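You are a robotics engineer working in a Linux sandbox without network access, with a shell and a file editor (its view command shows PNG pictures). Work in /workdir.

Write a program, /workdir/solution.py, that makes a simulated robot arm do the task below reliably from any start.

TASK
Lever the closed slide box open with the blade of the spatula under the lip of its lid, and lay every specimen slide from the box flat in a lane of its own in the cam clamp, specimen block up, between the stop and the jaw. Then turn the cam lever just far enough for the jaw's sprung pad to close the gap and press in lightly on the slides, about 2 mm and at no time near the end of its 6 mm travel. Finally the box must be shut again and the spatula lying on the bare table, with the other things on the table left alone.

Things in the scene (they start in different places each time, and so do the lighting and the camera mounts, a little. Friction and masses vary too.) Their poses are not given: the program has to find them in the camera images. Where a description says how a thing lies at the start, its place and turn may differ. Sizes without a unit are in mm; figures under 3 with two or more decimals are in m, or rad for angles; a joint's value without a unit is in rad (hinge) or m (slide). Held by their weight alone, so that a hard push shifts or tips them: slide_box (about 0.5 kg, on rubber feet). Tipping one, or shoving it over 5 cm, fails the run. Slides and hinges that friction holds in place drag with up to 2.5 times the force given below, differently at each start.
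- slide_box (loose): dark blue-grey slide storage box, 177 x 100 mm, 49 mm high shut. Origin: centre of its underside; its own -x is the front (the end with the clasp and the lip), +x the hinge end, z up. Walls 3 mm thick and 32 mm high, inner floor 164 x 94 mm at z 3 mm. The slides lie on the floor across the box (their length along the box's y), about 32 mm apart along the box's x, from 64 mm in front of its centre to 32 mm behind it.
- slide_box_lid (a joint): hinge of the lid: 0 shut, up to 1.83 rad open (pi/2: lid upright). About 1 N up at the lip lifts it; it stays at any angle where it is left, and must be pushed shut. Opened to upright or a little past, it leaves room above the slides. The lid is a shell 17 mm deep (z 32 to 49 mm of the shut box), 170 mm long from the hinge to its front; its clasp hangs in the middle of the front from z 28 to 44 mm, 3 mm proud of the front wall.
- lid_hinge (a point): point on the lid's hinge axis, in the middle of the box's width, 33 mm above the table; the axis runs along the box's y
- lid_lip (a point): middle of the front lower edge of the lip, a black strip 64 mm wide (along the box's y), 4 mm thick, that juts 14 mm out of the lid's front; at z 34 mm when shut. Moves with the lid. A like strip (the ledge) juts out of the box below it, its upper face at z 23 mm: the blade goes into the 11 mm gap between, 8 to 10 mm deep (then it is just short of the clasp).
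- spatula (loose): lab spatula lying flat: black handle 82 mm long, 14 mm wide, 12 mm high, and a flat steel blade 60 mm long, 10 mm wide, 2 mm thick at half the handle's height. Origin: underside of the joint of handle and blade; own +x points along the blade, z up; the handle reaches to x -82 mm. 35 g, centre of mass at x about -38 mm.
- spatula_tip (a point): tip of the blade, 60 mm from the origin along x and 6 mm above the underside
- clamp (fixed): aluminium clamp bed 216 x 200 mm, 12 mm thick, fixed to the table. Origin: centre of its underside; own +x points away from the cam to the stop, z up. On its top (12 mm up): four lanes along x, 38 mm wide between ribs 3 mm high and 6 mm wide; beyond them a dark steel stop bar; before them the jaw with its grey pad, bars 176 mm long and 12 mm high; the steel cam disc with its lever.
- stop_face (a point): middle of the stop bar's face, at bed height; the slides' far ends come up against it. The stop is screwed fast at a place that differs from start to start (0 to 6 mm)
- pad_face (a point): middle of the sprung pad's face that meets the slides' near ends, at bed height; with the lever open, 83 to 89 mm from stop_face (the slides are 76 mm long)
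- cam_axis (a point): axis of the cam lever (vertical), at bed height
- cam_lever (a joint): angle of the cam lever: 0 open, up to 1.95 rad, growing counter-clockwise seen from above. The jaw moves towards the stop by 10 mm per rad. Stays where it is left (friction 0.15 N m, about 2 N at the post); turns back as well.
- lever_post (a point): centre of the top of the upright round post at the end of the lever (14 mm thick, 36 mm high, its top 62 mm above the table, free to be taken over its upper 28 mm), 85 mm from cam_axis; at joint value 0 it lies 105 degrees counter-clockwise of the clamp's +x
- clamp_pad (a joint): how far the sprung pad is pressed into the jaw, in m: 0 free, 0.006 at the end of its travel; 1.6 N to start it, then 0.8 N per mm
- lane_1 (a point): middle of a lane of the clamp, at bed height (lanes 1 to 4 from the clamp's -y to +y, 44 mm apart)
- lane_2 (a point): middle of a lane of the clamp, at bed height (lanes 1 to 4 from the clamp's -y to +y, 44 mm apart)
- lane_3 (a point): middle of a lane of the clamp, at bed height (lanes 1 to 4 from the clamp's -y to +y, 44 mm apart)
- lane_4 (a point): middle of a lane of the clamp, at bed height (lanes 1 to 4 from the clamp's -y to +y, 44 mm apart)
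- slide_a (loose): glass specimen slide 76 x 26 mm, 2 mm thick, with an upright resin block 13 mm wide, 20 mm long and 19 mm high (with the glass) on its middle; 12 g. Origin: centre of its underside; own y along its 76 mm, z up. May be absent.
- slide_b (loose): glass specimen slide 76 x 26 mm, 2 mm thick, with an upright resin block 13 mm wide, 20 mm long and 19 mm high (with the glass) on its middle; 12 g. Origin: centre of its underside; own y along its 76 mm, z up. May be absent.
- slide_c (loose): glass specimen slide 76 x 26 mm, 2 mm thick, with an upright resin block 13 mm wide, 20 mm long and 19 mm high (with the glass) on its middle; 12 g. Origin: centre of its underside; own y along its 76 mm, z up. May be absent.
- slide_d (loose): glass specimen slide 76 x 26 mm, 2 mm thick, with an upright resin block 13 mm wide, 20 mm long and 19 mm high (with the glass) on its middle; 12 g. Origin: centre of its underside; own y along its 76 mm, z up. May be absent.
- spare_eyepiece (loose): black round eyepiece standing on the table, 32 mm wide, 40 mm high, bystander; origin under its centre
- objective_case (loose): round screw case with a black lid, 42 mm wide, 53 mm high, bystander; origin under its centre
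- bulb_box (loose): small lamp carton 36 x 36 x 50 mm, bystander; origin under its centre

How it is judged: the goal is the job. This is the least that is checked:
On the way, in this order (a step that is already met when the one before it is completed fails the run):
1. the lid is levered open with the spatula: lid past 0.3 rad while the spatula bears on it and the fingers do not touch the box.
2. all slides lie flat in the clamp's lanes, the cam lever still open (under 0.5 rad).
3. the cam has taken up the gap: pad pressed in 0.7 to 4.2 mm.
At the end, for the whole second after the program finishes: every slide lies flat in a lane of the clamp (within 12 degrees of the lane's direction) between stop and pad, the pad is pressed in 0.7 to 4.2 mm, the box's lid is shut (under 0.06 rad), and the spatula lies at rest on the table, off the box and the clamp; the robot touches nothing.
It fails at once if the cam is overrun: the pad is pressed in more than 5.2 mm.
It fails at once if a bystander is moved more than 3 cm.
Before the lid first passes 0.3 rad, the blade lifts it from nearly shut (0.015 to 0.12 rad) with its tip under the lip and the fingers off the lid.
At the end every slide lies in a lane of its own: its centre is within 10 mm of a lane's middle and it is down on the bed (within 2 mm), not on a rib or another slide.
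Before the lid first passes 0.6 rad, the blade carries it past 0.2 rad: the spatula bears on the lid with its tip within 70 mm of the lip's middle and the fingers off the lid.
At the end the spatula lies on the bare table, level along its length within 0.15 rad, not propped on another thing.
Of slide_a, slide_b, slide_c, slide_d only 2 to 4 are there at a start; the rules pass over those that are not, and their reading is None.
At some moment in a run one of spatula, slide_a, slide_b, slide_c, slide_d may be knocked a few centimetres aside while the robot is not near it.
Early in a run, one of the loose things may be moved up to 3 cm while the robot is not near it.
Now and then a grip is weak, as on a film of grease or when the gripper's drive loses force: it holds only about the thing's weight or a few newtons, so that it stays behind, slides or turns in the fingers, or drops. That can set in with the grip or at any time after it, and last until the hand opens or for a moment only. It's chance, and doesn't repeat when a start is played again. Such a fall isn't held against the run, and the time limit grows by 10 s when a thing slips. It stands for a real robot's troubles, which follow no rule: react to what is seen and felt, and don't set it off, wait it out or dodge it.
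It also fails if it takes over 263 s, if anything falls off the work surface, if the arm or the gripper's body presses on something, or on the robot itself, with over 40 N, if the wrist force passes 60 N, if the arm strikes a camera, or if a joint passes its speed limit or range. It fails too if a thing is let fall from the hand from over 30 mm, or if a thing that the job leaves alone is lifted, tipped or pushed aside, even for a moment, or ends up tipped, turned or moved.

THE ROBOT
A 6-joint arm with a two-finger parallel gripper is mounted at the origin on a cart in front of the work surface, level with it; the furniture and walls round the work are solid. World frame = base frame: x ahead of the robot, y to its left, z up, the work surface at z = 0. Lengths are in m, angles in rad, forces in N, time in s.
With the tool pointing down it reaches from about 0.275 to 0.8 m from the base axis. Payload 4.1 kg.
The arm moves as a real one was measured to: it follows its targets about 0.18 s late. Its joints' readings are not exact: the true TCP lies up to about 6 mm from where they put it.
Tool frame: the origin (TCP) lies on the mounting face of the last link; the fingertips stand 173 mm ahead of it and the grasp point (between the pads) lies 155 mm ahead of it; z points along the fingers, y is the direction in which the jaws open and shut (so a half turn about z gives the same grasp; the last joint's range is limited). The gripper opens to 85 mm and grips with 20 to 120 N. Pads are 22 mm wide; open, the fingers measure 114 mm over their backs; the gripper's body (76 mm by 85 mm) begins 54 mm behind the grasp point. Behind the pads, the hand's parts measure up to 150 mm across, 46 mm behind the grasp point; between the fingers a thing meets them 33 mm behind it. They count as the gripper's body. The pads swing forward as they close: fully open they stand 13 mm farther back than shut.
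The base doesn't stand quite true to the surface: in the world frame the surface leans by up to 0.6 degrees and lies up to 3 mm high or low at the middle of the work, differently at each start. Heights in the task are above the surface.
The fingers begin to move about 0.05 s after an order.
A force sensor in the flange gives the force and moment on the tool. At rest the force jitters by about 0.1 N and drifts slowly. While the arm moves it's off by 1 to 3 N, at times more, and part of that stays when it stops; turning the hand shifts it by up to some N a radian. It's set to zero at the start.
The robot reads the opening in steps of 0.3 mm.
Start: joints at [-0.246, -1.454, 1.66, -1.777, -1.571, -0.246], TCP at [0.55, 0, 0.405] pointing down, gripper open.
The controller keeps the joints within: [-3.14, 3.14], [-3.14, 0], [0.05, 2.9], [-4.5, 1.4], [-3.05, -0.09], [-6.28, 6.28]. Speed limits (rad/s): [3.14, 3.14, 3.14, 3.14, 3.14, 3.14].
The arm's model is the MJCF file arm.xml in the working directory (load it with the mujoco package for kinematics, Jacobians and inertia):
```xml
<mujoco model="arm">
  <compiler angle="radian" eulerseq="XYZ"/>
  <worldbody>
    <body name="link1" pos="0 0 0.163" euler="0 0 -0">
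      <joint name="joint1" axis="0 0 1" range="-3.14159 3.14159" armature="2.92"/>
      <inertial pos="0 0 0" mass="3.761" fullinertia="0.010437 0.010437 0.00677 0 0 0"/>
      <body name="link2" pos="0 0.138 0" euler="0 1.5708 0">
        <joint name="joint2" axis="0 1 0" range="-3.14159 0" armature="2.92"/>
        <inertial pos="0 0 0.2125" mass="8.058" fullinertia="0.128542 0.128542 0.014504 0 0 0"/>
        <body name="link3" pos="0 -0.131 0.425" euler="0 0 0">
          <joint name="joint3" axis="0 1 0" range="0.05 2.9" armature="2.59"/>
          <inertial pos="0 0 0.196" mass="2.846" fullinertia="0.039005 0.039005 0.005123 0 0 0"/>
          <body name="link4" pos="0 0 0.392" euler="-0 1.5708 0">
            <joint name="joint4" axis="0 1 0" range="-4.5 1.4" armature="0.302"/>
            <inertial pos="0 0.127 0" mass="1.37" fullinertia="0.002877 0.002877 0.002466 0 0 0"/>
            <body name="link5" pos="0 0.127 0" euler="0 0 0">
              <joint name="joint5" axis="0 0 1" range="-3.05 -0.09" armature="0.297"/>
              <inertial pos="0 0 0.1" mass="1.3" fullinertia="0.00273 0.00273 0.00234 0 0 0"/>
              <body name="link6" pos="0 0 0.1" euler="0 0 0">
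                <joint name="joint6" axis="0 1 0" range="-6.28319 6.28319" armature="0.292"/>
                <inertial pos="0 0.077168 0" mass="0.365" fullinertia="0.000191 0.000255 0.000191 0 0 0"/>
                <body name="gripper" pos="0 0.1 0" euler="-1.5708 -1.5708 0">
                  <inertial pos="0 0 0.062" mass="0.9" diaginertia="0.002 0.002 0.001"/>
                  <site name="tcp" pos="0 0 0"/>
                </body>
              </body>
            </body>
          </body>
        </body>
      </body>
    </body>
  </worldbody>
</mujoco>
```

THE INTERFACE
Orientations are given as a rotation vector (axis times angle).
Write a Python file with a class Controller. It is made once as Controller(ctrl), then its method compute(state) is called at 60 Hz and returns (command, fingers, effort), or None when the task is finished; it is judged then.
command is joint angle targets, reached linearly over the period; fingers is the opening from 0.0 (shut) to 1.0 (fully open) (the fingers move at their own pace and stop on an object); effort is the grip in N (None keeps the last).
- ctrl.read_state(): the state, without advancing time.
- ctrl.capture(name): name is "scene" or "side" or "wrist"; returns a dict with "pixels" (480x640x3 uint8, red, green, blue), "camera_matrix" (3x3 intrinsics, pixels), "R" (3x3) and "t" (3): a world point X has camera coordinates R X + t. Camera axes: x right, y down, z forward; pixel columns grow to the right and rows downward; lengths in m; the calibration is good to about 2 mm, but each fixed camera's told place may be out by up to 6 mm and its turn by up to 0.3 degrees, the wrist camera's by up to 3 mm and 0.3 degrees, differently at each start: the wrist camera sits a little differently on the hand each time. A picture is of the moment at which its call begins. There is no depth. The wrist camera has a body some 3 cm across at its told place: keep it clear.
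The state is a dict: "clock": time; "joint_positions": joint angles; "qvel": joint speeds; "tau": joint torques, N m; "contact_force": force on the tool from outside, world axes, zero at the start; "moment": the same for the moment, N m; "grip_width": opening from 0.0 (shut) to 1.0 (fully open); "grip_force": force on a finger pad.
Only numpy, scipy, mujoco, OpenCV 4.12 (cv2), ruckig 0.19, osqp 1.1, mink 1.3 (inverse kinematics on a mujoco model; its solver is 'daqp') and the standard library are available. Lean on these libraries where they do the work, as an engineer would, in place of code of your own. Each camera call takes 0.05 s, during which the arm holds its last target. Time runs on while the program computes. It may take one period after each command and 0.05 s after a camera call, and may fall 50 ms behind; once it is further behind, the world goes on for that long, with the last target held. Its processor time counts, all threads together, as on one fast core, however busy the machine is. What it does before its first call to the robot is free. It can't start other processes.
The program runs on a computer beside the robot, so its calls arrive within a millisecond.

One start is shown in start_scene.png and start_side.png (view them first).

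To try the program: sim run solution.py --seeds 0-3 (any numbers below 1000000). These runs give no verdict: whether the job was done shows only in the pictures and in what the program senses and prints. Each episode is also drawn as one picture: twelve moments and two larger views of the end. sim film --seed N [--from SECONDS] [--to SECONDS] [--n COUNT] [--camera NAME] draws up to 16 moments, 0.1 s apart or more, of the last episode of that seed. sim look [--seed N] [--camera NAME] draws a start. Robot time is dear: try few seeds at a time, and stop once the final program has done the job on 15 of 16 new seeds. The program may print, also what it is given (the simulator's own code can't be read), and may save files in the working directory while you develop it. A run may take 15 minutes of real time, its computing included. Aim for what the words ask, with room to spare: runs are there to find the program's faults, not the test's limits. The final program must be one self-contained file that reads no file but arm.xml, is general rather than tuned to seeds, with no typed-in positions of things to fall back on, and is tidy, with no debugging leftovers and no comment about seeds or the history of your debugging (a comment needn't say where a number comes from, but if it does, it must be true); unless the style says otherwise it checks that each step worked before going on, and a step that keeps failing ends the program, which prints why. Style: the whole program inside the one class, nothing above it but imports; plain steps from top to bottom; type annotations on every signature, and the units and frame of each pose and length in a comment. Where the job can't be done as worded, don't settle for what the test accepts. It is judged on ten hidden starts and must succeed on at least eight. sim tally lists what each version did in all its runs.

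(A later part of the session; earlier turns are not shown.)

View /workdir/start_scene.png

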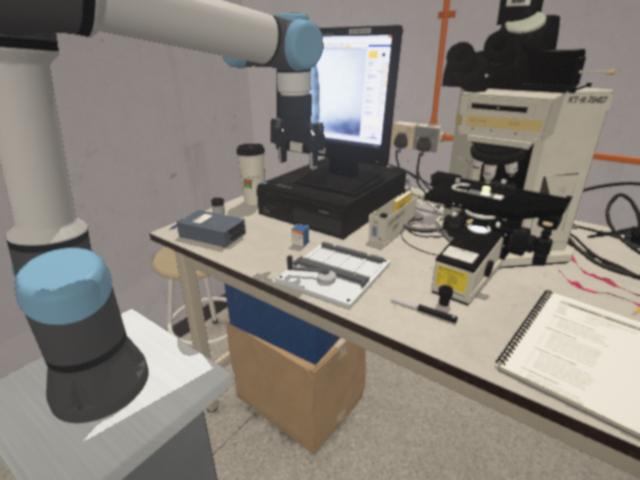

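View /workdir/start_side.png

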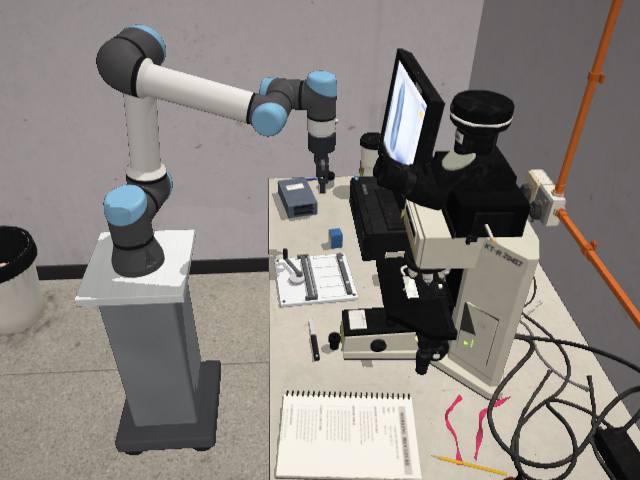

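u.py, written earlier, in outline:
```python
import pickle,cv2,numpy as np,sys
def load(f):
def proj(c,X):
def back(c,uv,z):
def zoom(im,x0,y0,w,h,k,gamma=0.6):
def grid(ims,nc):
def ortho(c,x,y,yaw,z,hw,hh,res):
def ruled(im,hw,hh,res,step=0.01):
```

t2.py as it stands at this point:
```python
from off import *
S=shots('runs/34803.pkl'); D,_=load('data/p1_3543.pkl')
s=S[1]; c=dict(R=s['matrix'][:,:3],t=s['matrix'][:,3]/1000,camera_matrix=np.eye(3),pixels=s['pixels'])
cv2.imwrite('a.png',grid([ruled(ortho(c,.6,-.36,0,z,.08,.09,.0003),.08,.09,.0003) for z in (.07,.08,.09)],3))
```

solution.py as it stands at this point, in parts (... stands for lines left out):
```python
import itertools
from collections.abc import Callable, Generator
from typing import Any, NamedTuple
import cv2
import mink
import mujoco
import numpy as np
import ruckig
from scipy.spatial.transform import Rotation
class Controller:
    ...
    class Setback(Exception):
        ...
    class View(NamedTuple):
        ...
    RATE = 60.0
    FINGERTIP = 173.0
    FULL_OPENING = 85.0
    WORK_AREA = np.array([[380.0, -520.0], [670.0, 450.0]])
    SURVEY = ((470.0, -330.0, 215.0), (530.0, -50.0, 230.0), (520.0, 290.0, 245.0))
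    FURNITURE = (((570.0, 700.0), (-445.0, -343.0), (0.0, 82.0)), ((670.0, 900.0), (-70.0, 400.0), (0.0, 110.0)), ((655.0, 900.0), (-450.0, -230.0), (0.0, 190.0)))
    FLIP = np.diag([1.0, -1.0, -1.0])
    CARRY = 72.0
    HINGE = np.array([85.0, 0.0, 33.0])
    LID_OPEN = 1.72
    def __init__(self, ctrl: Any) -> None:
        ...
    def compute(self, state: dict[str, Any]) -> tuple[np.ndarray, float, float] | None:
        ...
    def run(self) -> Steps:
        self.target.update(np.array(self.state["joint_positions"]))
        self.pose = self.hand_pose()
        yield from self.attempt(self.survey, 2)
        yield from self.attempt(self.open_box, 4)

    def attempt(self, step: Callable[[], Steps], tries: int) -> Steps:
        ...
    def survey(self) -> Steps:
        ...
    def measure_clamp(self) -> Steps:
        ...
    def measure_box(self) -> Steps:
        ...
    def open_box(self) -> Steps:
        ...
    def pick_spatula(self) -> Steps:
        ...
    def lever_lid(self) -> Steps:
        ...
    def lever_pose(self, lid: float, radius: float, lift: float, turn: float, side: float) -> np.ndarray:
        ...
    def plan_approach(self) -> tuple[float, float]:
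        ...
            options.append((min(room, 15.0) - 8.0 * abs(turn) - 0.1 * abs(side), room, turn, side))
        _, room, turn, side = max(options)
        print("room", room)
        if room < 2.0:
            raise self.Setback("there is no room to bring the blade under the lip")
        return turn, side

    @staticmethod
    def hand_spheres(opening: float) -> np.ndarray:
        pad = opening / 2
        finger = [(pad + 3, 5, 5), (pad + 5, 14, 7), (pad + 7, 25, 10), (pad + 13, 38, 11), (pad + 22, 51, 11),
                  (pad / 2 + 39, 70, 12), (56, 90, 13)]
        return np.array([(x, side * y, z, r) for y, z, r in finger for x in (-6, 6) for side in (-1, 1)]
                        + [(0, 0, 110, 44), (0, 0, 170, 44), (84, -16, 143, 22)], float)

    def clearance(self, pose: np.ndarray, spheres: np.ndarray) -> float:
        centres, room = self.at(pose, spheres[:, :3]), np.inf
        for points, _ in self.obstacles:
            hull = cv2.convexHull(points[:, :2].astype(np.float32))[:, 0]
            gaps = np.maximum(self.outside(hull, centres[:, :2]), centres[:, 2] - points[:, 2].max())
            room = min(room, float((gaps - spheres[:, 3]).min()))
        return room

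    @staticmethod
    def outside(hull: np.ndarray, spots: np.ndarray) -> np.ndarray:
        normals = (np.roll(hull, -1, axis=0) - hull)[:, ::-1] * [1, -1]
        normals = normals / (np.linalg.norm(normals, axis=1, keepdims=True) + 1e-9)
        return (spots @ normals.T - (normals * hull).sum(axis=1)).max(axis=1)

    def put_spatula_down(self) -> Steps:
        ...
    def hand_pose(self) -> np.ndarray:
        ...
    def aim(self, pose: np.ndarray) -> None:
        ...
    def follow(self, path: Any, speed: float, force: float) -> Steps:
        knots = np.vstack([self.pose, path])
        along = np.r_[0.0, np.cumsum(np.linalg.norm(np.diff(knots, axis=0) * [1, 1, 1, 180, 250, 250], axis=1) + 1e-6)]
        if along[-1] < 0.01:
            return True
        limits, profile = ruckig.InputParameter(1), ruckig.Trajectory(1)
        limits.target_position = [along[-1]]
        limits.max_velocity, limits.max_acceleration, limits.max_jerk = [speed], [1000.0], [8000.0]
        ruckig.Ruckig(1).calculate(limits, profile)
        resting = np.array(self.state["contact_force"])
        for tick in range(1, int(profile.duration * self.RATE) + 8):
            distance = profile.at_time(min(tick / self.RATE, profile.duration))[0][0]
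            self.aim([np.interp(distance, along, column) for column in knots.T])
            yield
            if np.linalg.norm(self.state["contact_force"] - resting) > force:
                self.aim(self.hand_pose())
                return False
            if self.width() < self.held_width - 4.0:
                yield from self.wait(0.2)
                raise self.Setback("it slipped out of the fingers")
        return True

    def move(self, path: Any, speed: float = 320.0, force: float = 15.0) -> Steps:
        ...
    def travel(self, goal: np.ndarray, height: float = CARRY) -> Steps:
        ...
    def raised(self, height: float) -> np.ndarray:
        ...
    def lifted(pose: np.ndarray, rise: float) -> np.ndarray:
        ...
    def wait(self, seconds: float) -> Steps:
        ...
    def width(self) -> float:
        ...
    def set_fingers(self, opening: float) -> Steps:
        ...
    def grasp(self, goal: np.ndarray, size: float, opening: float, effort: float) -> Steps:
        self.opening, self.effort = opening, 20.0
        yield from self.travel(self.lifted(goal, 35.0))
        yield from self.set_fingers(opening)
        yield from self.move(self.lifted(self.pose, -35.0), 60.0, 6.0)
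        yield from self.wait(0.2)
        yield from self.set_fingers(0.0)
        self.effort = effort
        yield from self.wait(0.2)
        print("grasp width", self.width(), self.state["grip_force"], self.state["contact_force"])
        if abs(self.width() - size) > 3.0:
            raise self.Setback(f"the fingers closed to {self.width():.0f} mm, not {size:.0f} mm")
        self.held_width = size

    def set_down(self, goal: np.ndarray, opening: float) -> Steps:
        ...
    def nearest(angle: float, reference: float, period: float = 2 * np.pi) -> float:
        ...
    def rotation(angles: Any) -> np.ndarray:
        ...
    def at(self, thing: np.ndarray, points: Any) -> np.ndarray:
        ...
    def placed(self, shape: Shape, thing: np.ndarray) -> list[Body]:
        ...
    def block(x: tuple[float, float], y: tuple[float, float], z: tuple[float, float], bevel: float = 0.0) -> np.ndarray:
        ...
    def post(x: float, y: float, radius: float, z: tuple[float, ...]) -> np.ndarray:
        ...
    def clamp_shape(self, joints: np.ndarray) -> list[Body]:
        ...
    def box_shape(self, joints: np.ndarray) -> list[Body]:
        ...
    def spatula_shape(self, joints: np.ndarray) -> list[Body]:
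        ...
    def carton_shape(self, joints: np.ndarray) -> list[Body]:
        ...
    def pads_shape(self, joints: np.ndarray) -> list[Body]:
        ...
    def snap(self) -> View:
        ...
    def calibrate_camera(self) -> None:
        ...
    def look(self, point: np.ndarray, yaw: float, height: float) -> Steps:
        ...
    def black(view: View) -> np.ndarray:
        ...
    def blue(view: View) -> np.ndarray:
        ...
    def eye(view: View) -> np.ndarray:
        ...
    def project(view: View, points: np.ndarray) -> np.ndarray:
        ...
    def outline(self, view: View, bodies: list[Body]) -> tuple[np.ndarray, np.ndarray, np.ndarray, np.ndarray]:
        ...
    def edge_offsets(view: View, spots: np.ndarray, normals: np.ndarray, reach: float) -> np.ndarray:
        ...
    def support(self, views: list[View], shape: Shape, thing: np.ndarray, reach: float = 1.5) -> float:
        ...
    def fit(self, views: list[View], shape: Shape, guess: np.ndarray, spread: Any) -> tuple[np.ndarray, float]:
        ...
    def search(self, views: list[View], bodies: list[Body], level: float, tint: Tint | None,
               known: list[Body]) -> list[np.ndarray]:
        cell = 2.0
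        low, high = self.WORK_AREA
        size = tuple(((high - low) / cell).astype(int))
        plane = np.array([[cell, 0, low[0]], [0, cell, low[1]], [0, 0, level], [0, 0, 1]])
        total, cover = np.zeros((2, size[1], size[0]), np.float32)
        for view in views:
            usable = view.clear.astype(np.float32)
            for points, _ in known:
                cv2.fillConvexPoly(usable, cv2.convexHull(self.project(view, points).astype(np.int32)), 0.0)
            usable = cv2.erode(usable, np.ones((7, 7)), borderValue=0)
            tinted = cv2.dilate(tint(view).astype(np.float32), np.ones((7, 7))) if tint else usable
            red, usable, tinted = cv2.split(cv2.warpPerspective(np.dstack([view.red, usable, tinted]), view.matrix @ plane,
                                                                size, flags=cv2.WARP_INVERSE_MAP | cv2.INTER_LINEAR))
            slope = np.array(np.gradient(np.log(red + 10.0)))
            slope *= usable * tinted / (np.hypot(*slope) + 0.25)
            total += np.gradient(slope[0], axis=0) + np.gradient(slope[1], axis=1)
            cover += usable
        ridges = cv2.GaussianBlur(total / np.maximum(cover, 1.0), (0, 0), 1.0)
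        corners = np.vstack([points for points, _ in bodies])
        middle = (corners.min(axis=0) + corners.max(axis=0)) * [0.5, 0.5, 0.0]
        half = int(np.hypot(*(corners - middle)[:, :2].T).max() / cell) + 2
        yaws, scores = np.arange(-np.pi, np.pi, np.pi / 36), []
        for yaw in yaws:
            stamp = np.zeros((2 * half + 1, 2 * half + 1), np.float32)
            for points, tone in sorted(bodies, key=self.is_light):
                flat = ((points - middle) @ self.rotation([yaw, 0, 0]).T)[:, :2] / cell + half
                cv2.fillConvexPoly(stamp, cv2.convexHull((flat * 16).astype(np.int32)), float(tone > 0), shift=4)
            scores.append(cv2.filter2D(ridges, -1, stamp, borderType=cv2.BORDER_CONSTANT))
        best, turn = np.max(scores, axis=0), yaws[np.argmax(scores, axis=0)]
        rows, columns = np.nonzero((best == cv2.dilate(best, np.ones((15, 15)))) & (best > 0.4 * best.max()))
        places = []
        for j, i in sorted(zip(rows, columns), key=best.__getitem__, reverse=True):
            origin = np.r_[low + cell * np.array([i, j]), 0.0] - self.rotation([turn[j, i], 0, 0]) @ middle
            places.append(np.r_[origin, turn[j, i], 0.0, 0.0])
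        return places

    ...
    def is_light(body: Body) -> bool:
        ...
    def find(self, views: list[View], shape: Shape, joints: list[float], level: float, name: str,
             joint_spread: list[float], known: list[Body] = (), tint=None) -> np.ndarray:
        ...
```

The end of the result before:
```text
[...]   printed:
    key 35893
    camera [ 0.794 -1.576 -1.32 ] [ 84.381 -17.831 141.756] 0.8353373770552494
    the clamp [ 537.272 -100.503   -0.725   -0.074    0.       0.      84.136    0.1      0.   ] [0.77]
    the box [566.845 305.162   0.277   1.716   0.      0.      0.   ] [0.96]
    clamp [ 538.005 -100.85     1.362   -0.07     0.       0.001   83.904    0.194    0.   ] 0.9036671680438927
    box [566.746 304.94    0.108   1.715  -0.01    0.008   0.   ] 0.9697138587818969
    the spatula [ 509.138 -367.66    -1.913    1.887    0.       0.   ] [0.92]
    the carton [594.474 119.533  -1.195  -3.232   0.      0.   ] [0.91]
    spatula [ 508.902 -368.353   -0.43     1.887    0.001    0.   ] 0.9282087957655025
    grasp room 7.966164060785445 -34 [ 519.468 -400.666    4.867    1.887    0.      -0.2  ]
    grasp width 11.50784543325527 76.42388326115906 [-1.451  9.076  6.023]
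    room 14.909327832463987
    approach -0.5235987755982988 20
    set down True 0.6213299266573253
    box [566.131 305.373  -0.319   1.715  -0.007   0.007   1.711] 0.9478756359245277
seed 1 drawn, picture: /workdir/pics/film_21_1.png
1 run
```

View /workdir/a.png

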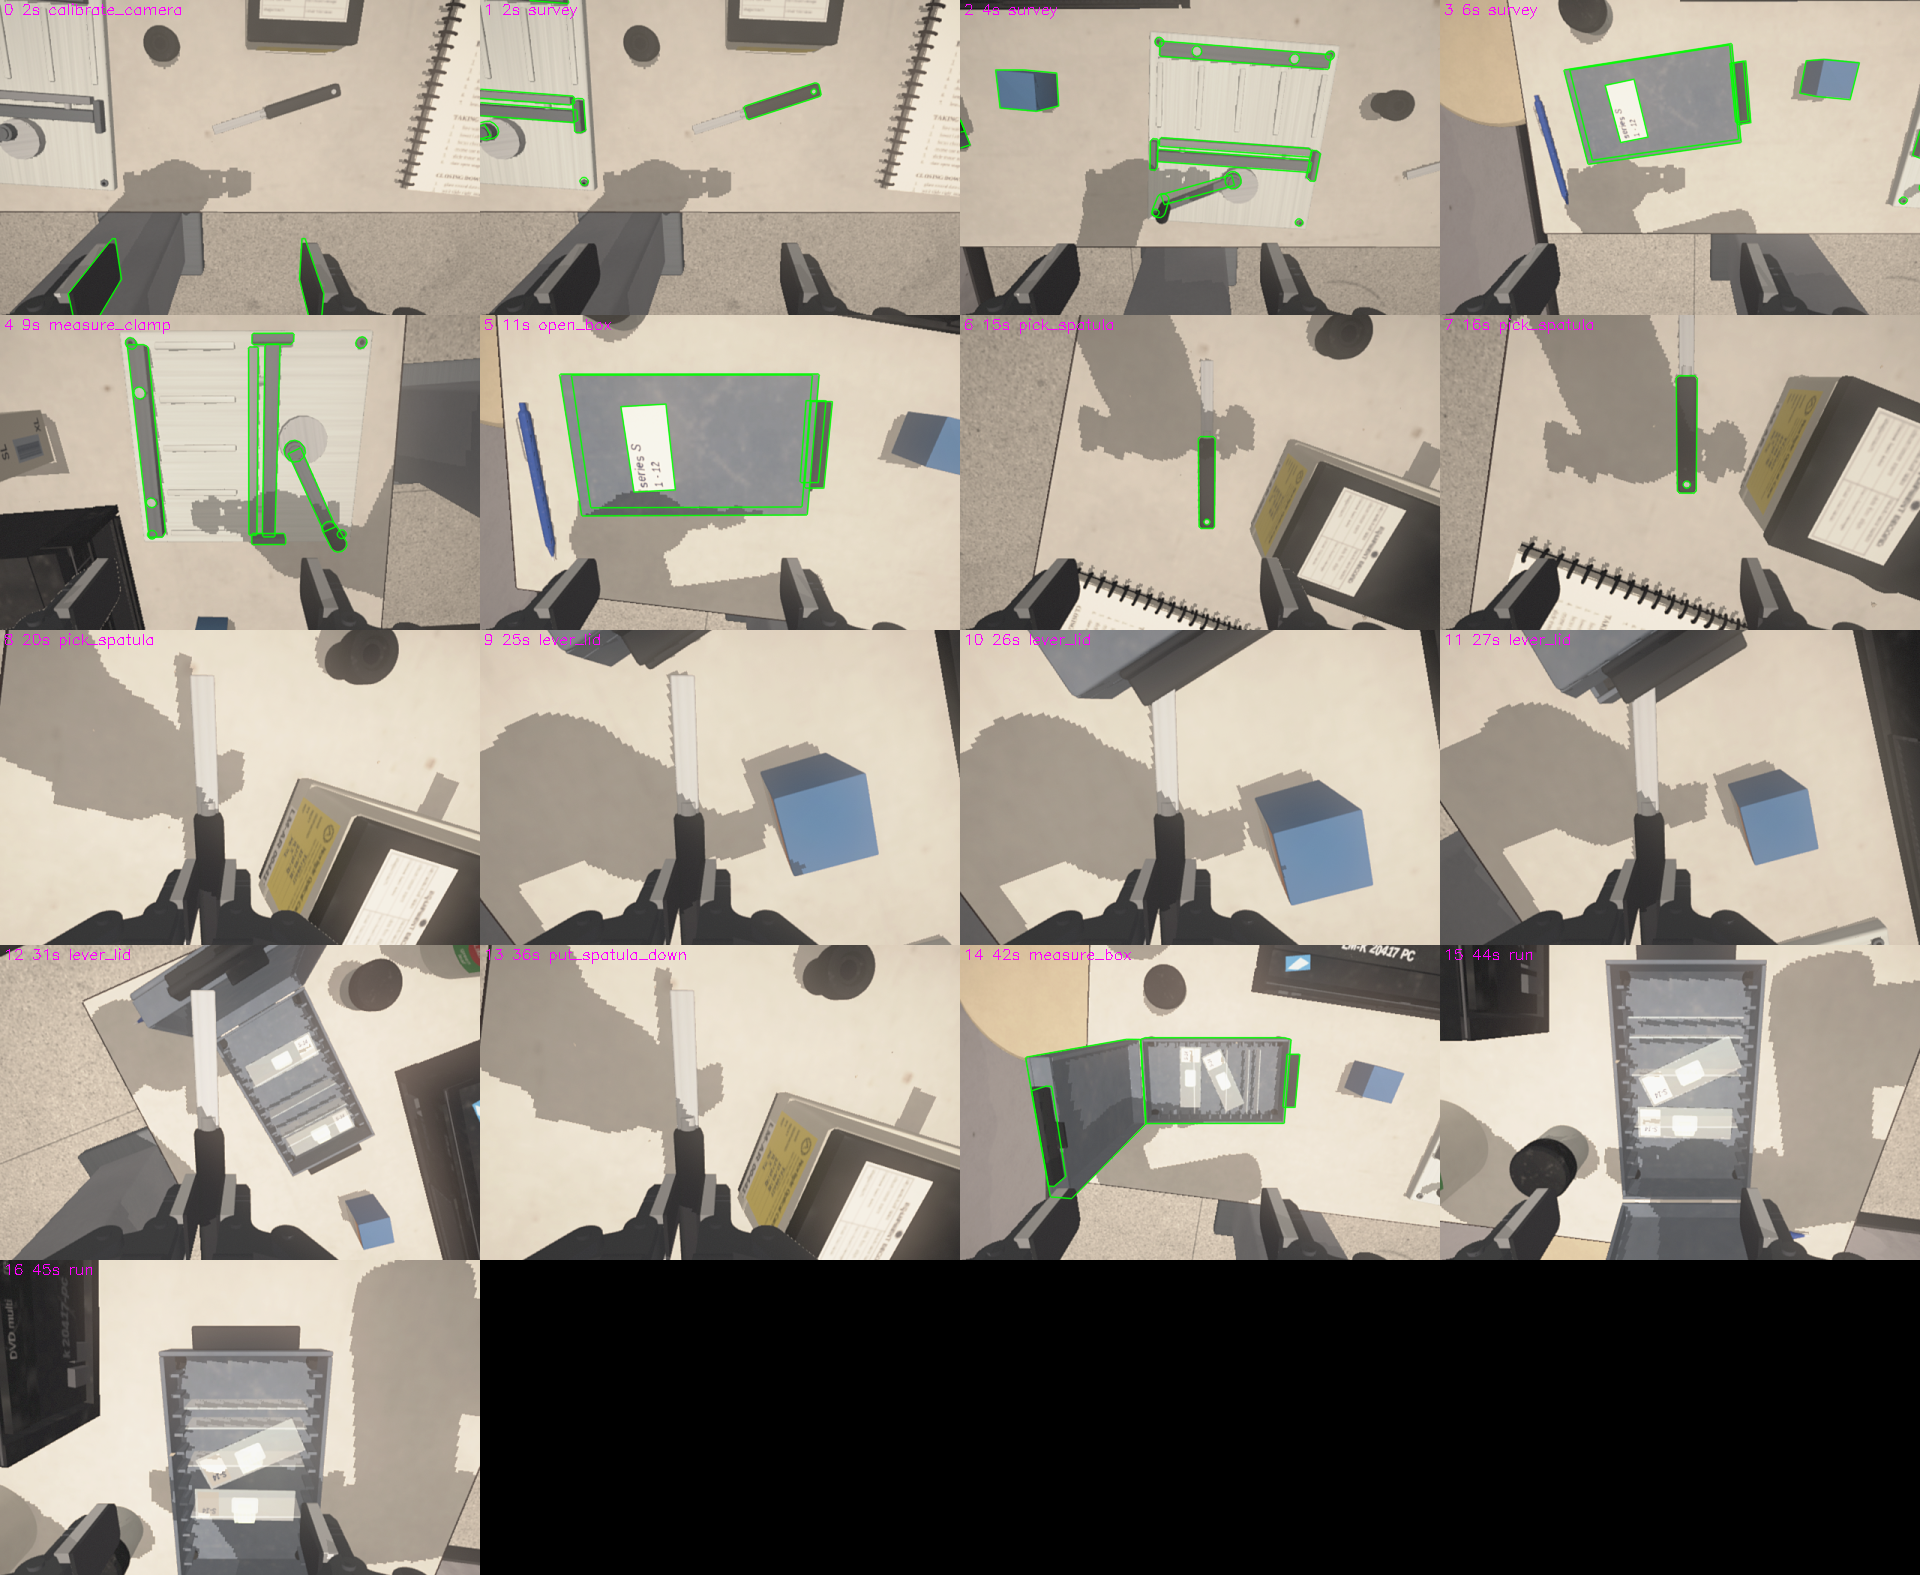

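```bash
cd /workdir; cat > t2.py <<'E'
from u import *
S,log=run(35893)
cv2.imwrite('a.png',grid([zoom(S[15]['pixels'],200,10,240,340,3.5,1),zoom(S[16]['pixels'],200,80,240,340,3.5,1),zoom(S[12]['pixels'],280,50,240,270,3.5,1),zoom(S[14]['pixels'],230,110,240,150,3.5,1)],2))
for r in log[(log[:,0]>17.5)&(log[:,0]<32)][::12]: print(r[[0,1,2,3,7,8,9,10,11]].round(2))
E
python3 t2.py
```

View /workdir/a.png

```text
[  17.51  519.47 -400.67   39.87   -0.73    8.38   -0.13   24.14    0.  ]
[  17.71  519.47 -400.67   35.06   -0.83    8.89    0.9    24.14    0.  ]
[  17.91  519.47 -400.67   23.06   -0.66    8.63    1.08   24.14    0.  ]
[  18.11  519.47 -400.67   11.06   -0.23    8.7     1.2    24.14    0.  ]
[  18.31  519.47 -400.67    4.87   -0.61    8.37    0.48   24.14    0.  ]
[  18.51  519.47 -400.67    4.87   -1.21    8.41    1.01   24.14    0.  ]
[  18.71  519.47 -400.67    4.87   -0.87    8.16    0.82   18.24    0.  ]
[  18.91  519.47 -400.67    4.87   -1.38    8.8     3.79   14.03   19.17]
[  19.11  519.47 -400.67    4.87   -1.75    8.71    6.28   11.51   76.42]
[  19.31  519.47 -400.67    6.2    -0.9     8.52    5.83   11.51   76.36]
[  19.51  519.47 -400.67   29.24   -0.66    8.79   -0.59   11.51   76.05]
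[  19.71  519.47 -400.67   59.05   -1.28    7.7     0.22   11.51   76.06]
[  19.91  519.47 -400.67   71.98   -0.62    8.66    0.83   11.51   76.06]
[  20.11  519.47 -400.67   72.     -0.96    8.72    0.08   11.51   76.06]
[  20.31  519.47 -400.67   72.     -0.94    8.53   -0.13   11.51   76.06]
[  20.7   519.47 -400.67   75.6    -0.71    8.59    0.03   11.51   76.06]
[  20.9   519.47 -400.67   77.     -0.9     7.72   -0.17   11.51   76.06]
[  21.1   519.6  -392.98   77.     -0.8     7.87    0.08   11.51   76.06]
[  21.3   520.33 -350.63   77.     -0.48    6.97    0.51   11.51   76.06]
[  21.5   521.39 -289.09   77.     -1.18    7.35   -0.5    11.51   76.04]
[  21.7   522.45 -227.25   77.      0.23    7.57    1.21   11.51   76.04]
[  21.9   523.52 -165.41   77.     -1.      6.57    0.5    11.51   76.04]
[  22.1   524.58 -103.56   77.      1.19    8.06    0.27   11.51   76.04]
[ 22.3  525.65 -41.72  77.     2.21   6.94   0.39  11.51  76.05]
[ 22.5  526.71  20.12  77.     0.34   5.82   0.4   11.51  76.05]
[ 22.7  527.71  78.1   77.     1.29   4.58   0.12  11.51  76.05]
[ 22.9  528.17 104.82  77.     2.82   6.7    0.04  11.51  76.05]
[ 23.1  528.2  106.14  77.     1.69   6.37  -1.01  11.51  76.05]
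[ 23.3  528.2  106.14  69.12   2.23   5.89   0.24  11.51  76.05]
[ 23.5  528.2  106.14  42.79   1.92   5.4   -0.28  11.51  76.05]
[ 23.7  528.2  106.14  37.58   2.19   6.14  -1.11  11.51  76.05]
[ 23.9  528.2  106.14  34.7    2.17   5.58   0.08  11.51  76.05]
[ 24.1  528.2  106.14  25.67   1.47   5.42   0.14  11.51  76.05]
[ 24.3  528.2  106.14  25.58   2.39   5.67   0.25  11.51  76.05]
[ 24.5  528.2  106.14  25.58   2.09   6.14  -0.3   11.51  76.05]
[ 24.75 527.86 108.46  25.61   2.28   6.04  -0.5   11.51  76.05]
[ 24.95 527.14 113.41  25.66   2.27   5.82  -0.57  11.51  76.05]
[ 25.15 526.42 118.36  25.71   2.39   5.6   -0.13  11.51  76.05]
[ 25.35 525.76 122.86  25.75   2.04   5.29  -0.58  11.51  76.05]
[ 25.55 525.75 122.96  25.75   2.24   5.44  -1.07  11.51  76.05]
[ 25.75 525.75 122.96  25.75   2.33   5.74  -0.52  11.51  76.05]
[ 26.   525.78 122.93  28.92   2.24   5.66  -0.57  11.51  76.05]
[ 26.2  525.85 122.91  36.92   2.3    6.22  -0.9   11.51  76.05]
[ 26.4  525.87 123.2   44.92   2.16   5.94  -2.2   11.51  75.99]
[ 26.6  525.84 123.87  52.89   2.09   6.4   -2.09  11.51  75.98]
[ 26.8  525.76 124.87  60.82   1.6    5.47  -1.46  11.51  75.98]
[ 27.   525.68 125.7   65.85   2.29   5.89  -1.37  11.51  75.99]
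[ 27.2  525.68 125.7   65.85   2.25   5.65  -1.67  11.51  75.99]
[ 27.4  525.68 125.7   65.85   2.52   5.83  -1.95  11.51  75.99]
[ 27.65 525.53 127.24  74.16   2.38   5.46  -2.81  11.51  75.98]
[ 27.85 525.01 131.8   91.56   1.88   6.03  -2.01  11.51  75.97]
[ 28.05 524.23 138.09 108.39   2.54   5.72  -2.13  11.51  75.97]
[ 28.25 523.21 146.03 124.51   2.08   5.01  -1.72  11.51  75.97]
[ 28.45 521.9  155.86 139.51   2.38   5.03  -1.79  11.51  75.98]
[ 28.65 520.35 167.33 153.29   1.66   4.34  -1.21  11.51  75.99]
[ 28.85 518.59 180.13 165.81   2.26   4.73  -1.54  11.51  76.02]
[ 29.05 516.65 194.09 176.98   2.86   5.02  -2.    11.51  76.04]
[ 29.25 514.54 209.12 186.65   1.59   5.04  -1.67  11.51  76.06]
[ 29.45 512.29 225.02 194.76   2.4    4.77  -1.    11.51  76.07]
[ 29.65 509.92 241.66 201.19   2.29   4.52  -1.33  11.51  76.09]
[ 29.85 507.46 258.85 205.9    2.82   4.57  -0.81  11.51  76.1 ]
[ 30.05 504.93 276.42 208.83   1.86   4.58  -0.11  11.51  76.11]
[ 30.25 502.35 294.19 209.96   1.9    4.93  -0.01  11.51  76.12]
[ 30.45 499.75 311.98 209.26   2.83   4.7   -0.56  11.51  76.13]
[ 30.65 498.47 320.75 208.26   2.34   5.6    0.47  11.51  76.15]
[ 30.85 498.47 320.75 208.26   2.21   4.66  -0.19  11.51  76.15]
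[ 31.05 498.47 320.75 208.26   2.29   4.76  -0.68  11.51  76.14]
[ 31.3  499.61 312.89 208.18   2.22   5.71  -0.18  11.51  76.16]
[ 31.5  504.1  282.05 207.87   1.4    6.78   0.42  11.51  76.16]
[ 31.7  505.67 271.28 207.76   1.35   4.83   0.03  11.51  76.16]
[ 31.9  505.68 270.52 207.7    1.95   5.7   -0.61  11.51  76.16]
```

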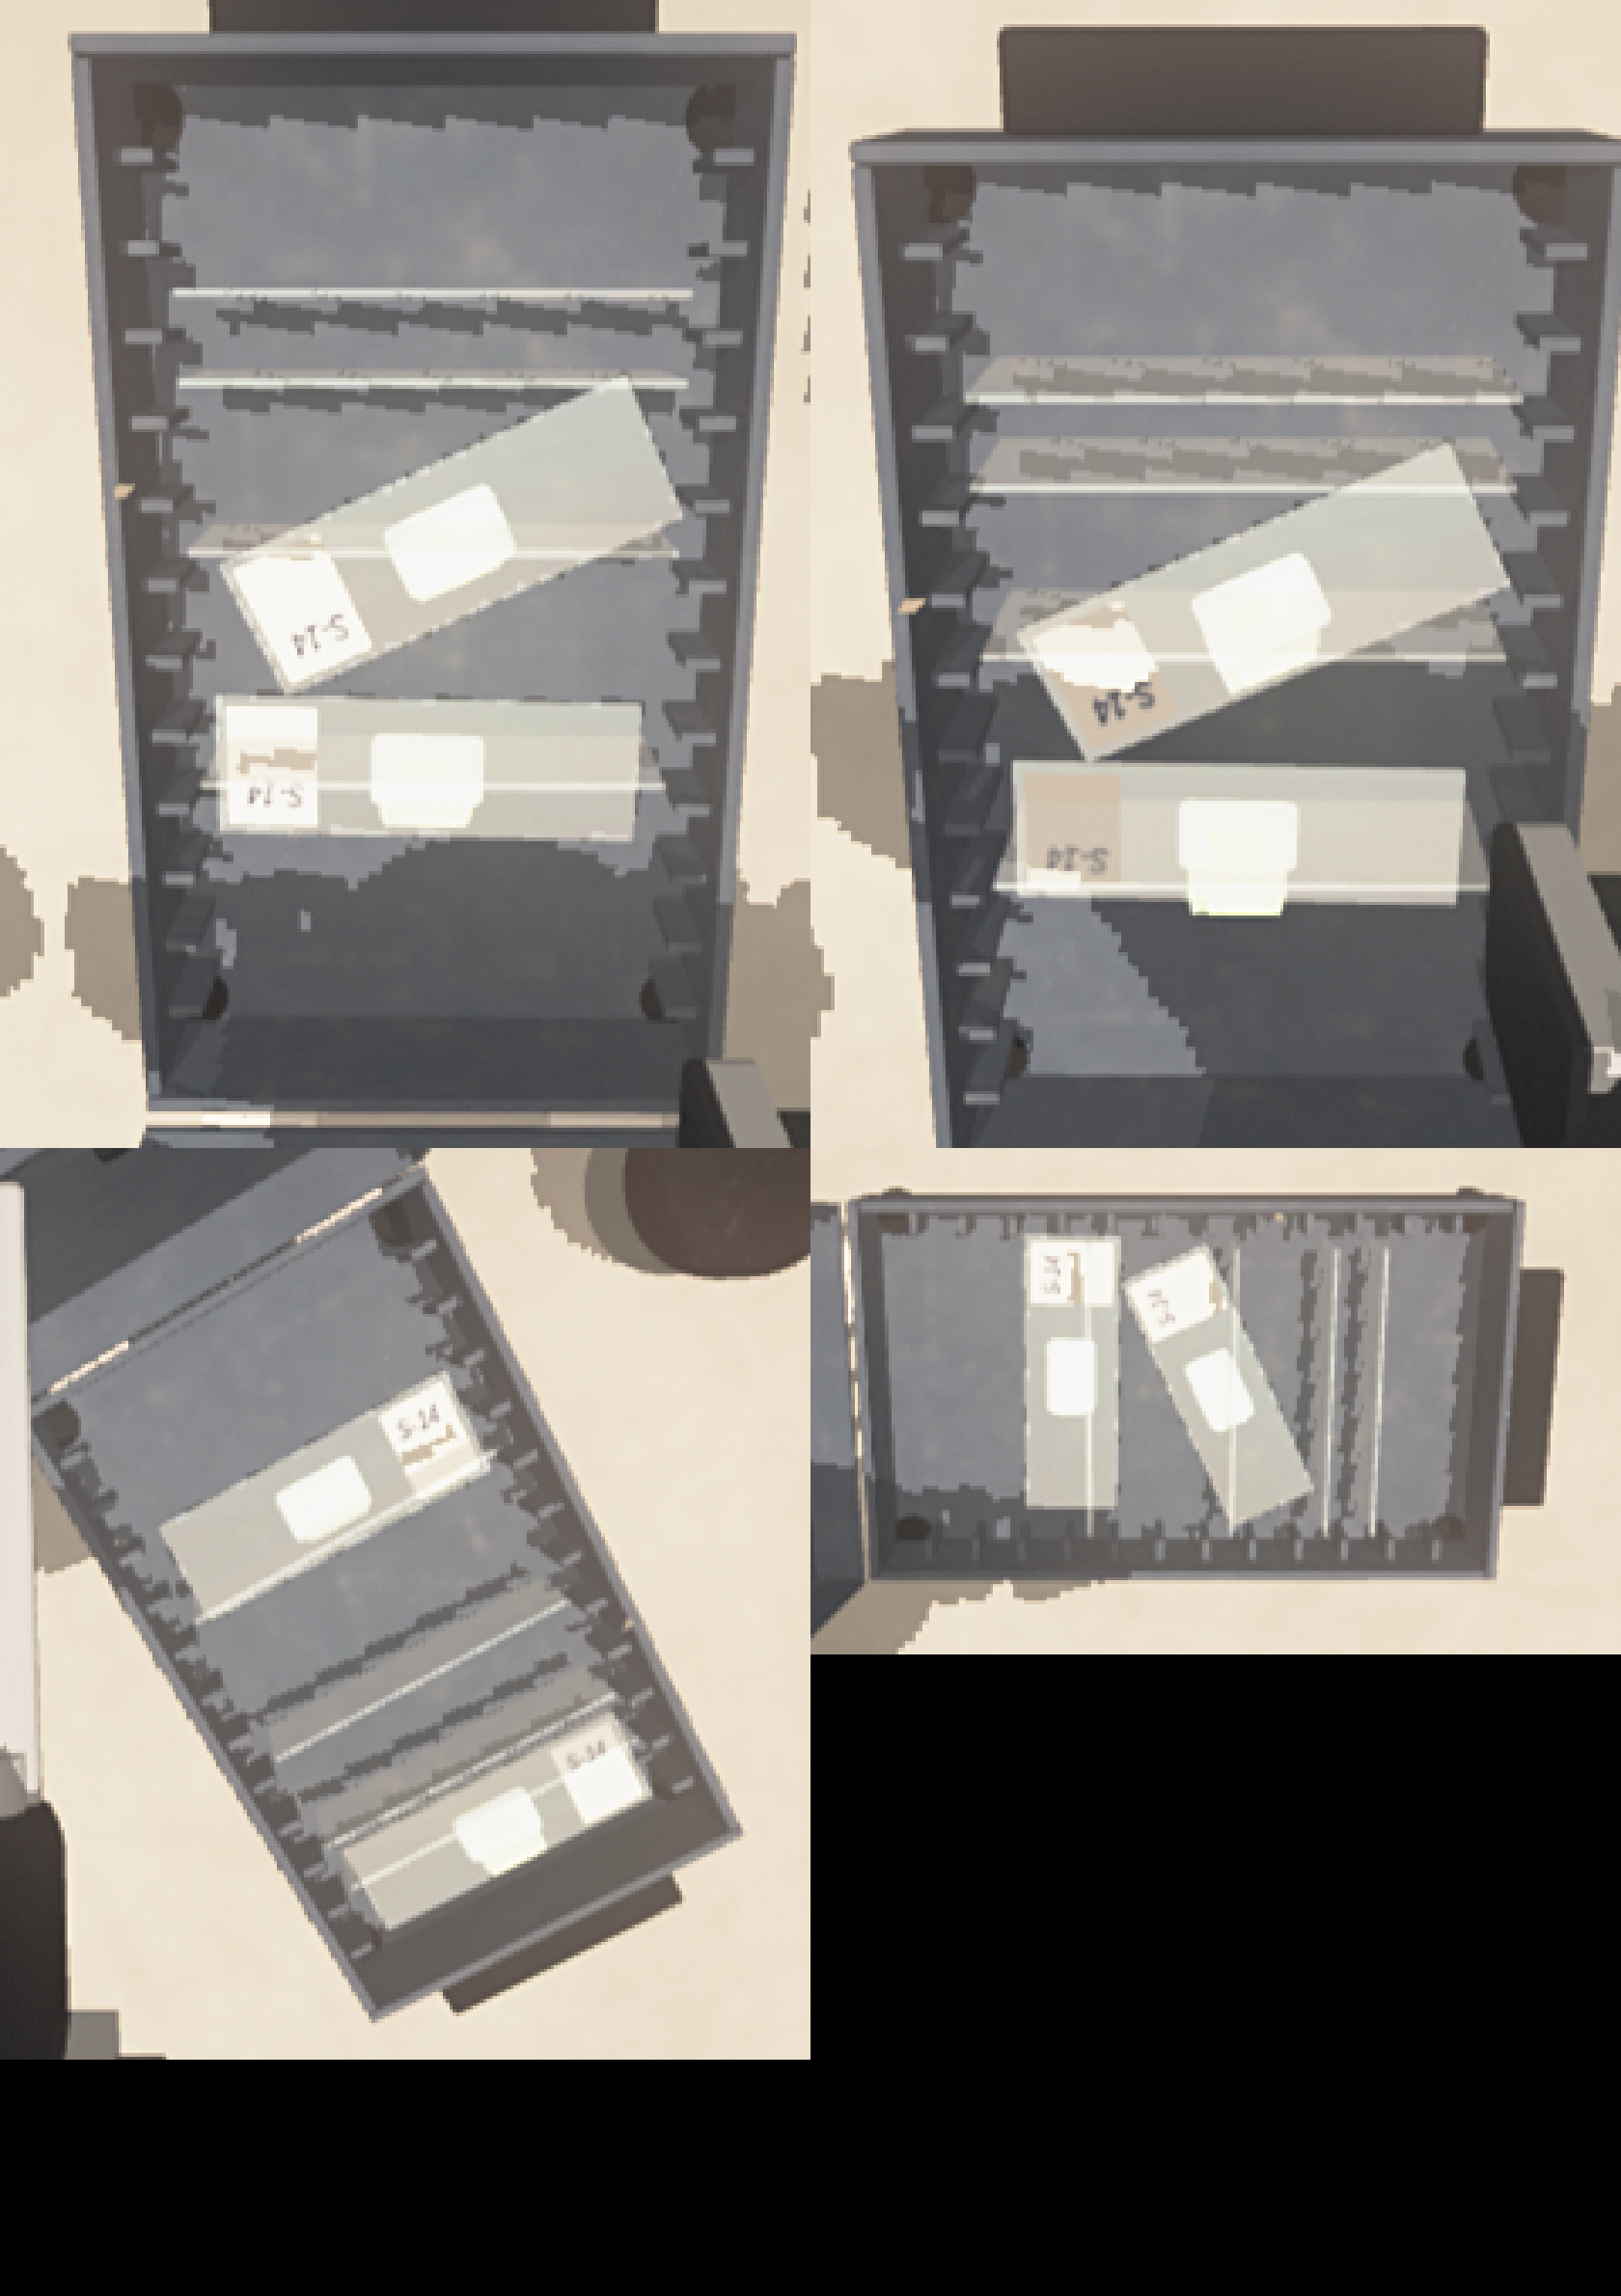

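```bash
cd /workdir; python3 - <<'E'
s=open('solution.py').read()
def rep(a,b,new):
    global s
    i=s.index(a); j=s.index(b,i); s=s[:i]+new+s[j:]
s=s.replace("""        yield from self.attempt(self.open_box, 4)
""","""        yield from self.attempt(self.open_box, 4)
        yield from self.attempt(self.load_slides, 4)
""")
s=s.replace("""    @staticmethod
    def hand_spheres""","""    def load_slides(self) -> Steps:
        for lane in (66, 22, -22, -66, None):
            view = yield from self.look(self.at(self.box, [-30, 0, 10]), self.box[3] + np.pi, 240.0)
            slides = []
            for place in self.search([view], self.slide_shape([]), 5.0, None, [])[:8]:
                local = (place[:3] - self.box[:3]) @ self.rotation(self.box[3:6])
                if abs(local[0]) < 75 and abs(local[1]) < 40:
                    place[2] = self.box[2] + 3.0
                    slide, match = self.fit([view], self.slide_shape, place, [3, 3, 0.3, 0.1, 0, 0])
                    print("slide", (slide[:3] - self.box[:3]) @ self.rotation(self.box[3:6]), slide[3] - self.box[3], match)
                    if match > 0.6:
                        slides.append(slide)
            if not slides:
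                break
            slide = slides[0]
            goal = np.r_[self.at(slide, [0, 0, 6]), self.nearest(slide[3], self.box[3] - np.pi, np.pi), 0, 0]
            yield from self.grasp(goal, 20.0, 32.0, 25.0)
            yield from self.move(self.raised(self.CARRY), 150.0)
            self.snap()
            middle = (self.clamp[6] - 4 + 10 * self.clamp[7]) / 2
            goal = np.r_[self.at(self.clamp, [middle, lane, 18]), self.clamp[3] - np.pi / 2, 0, 0]
            yield from self.travel(self.lifted(goal, 20.0))
            self.snap()
            yield from self.set_down(goal, 32.0)
            yield from self.look(self.at(self.clamp, [40, 0, 12]), self.clamp[3] - np.pi / 2, 270.0)

    def slide_shape(self, joints: np.ndarray) -> list[Body]:
        return [(self.block((-13, 13), (-38, 38), (0, 2)), -1), (self.block((-6.5, 6.5), (-10, 10), (2, 19), 0.8), -1)]

    @staticmethod
    def hand_spheres""")
rep("            stamp = np.zeros((2 * half","            scores.append",'''            dark, light = np.zeros((2, 2 * half + 1, 2 * half + 1), np.float32)
            for points, tone in bodies:
                flat = ((points - middle) @ self.rotation([yaw, 0, 0]).T)[:, :2] / cell + half
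                patch = cv2.fillConvexPoly(np.zeros_like(dark), cv2.convexHull((flat * 16).astype(np.int32)), 1.0, shift=4)
                dark, light = (np.maximum(dark, patch), light) if tone > 0 else (dark, light + patch)
            stamp = dark - light
''')
rep("    @staticmethod\n    def is_light","    def find(","")
rep("        self.effort = effort\n        yield from self.wait(0.2)","        self.held_width = size",'''        if abs(self.width() - size) > 2.5:
            raise self.Setback(f"the fingers closed to {self.width():.0f} mm, not {size:.0f} mm")
        print("grasp width", self.width(), self.state["grip_force"])
        self.effort = effort
        yield from self.wait(0.2)
''')
s=s.replace("self.held_width - 4.0","self.held_width - 6.0")
open('solution.py','w').write(s)
E
cat > devextra.py <<'E'
    def run(self):
        yield from super().run()
        yield from self.look(self.at(self.clamp,[30,0,12]),self.clamp[3],240)
        yield from self.look(self.at(self.clamp,[40,40,12]),self.clamp[3]+np.pi/2,230)
        for n in ('side','scene'):
            c=self.ctrl.capture(n); self.emit('shot',dict(t=0,who=n,pixels=c['pixels'],matrix=None,id=0,bodies=[]))
E
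cat solution.py devtail.py devextra.py > dev.py; sim run dev.py --seeds 0; sim run dev.py --seeds 4
```

```text
seed 0: ran (45.31 s, 2.16 s of it while the program computed)
  peaks (forces smoothed over 0.04 s; joint_speed as a share of its limit): {'wrist_N': 49.3, 'joint_speed': 0.47}
  printed:
    key 35432
    camera [ 1.2    1.419 -1.864] [ 84.792 -14.826 141.213] 0.8463044104671978
    the clamp [533.529 -78.478  -0.016   0.14    0.      0.     81.768   0.1     0.   ] [0.85]
    the box [497.119 297.833   4.522   1.364   0.      0.      0.   ] [0.91]
    clamp [535.569 -79.077   3.677   0.141  -0.007   0.005  80.818   0.132   0.   ] 0.9693850428410533
    box [497.866 297.935   5.113   1.362  -0.015   0.004   0.   ] 0.9162277395130513
    the spatula [ 427.087 -334.796   -3.317    1.782    0.       0.   ] [0.81]
    the carton [620.881  96.814   2.498  -2.813   0.      0.   ] [0.86]
    spatula [ 427.153 -336.569   -1.103    1.795    0.002    0.   ] 0.932074308354737
    grasp room 64.57560704449827 -42 [ 436.492 -377.515    0.483    1.795    0.      -0.   ]
    grasp width 13.472599531615927 24.513603262603283
    19 s, open_box: the hand met something
    23 s, open_box: the hand met something
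    box [497.821 298.039   5.093   1.362  -0.018   0.005   0.   ] 0.906374858369464
    the spatula [ 427.087 -334.796   -3.317    1.782    0.       0.   ] [0.81]
    the carton [620.881  96.814   2.498  -2.813   0.      0.   ] [0.86]
    spatula [ 426.967 -334.823   -3.343    1.791   -0.       0.   ] 0.015195789786407418
    grasp room 64.90058405448667 -42 [ 436.141 -375.809   -1.843    1.791    0.      -0.   ]
    31 s, open_box: the hand met something
    box [497.827 297.989   5.11    1.362  -0.017   0.006   0.   ] 0.9186625366156037
    the spatula [ 427.087 -334.796   -3.317    1.782    0.       0.   ] [0.81]
    the carton [620.881  96.814   2.498  -2.813   0.      0.   ] [0.86]
    spatula [ 426.961 -334.824   -3.343    1.791   -0.       0.   ] 0.01517298500397036
    grasp room 64.90212765724897 -42 [ 436.14  -375.809   -1.843    1.791    0.      -0.   ]
    43 s, open_box: the hand met something
    Gave up: open_box failed 4 times
seed 0 drawn, picture: /workdir/pics/film_22_0.png
1 run
seed 4: ran (51.52 s, 3.2 s of it while the program computed)
  peaks (forces smoothed over 0.04 s; joint_speed as a share of its limit): {'wrist_N': 54.74, 'joint_speed': 0.45}
  printed:
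    key 35971
    camera [-0.772  0.507  1.542] [ 82.818 -15.742 144.617] 0.8025802174675413
    the clamp [525.075 -80.592   1.193   0.132   0.      0.     84.636   0.1     0.   ] [0.77]
    the box [517.661 213.422   2.445   1.383   0.      0.      0.   ] [0.87]
    clamp [526.489 -81.377   4.517   0.136  -0.007   0.002  83.821   0.165   0.   ] 0.8147372182923807
    box [518.183 213.351   3.341   1.385  -0.005   0.005   0.   ] 0.9645285795670385
    the spatula [ 459.402 -333.889   -0.727    1.451    0.       0.   ] [0.73]
    the carton [620.403  90.937   1.588  -2.883   0.      0.   ] [0.87]
    spatula [ 463.153 -334.009   -0.747    1.416    0.       0.   ] 0.03617864509480512
    grasp room 44.07937543051105 -42 [ 456.666 -375.505    0.756    1.416    0.      -0.   ]
    18 s, open_box: the hand met something
    box [518.119 213.421   3.344   1.385  -0.006   0.006   0.   ] 0.9662508827464168
    the spatula [ 459.402 -333.889   -0.727    1.451    0.       0.   ] [0.73]
    the carton [620.403  90.937   1.588  -2.883   0.      0.   ] [0.87]
    spatula [ 462.847 -334.164   -0.924    1.429   -0.       0.   ] 0.028098206170000667
    grasp room 43.799050815796704 -42 [ 456.915 -375.743    0.575    1.429    0.      -0.   ]
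    28 s, open_box: the hand met something
    box [518.099 213.422   3.354   1.385  -0.006   0.007   0.   ] 0.9668962368037061
    the spatula [ 459.402 -333.889   -0.727    1.451    0.       0.   ] [0.73]
    the carton [620.403  90.937   1.588  -2.883   0.      0.   ] [0.87]
    spatula [ 462.868 -334.222   -0.993    1.428   -0.       0.   ] 0.02546837720131617
    grasp room 43.83126899775402 -42 [ 456.885 -375.794    0.503    1.428    0.      -0.   ]
    38 s, open_box: the hand met something
    box [518.077 213.419   3.358   1.385  -0.006   0.008   0.   ] 0.9662512725437186
    the spatula [ 459.402 -333.889   -0.727    1.451    0.       0.   ] [0.73]
    the carton [620.403  90.937   1.588  -2.883   0.      0.   ] [0.87]
    spatula [ 462.806 -334.291   -0.977    1.429   -0.       0.   ] 0.03069383001439957
    grasp room 43.824085681218776 -42 [ 456.889 -375.872    0.52     1.429    0.      -0.   ]
    49 s, open_box: the hand met something
    Gave up: open_box failed 4 times
seed 4 drawn, picture: /workdir/pics/film_23_4.png
1 run
```

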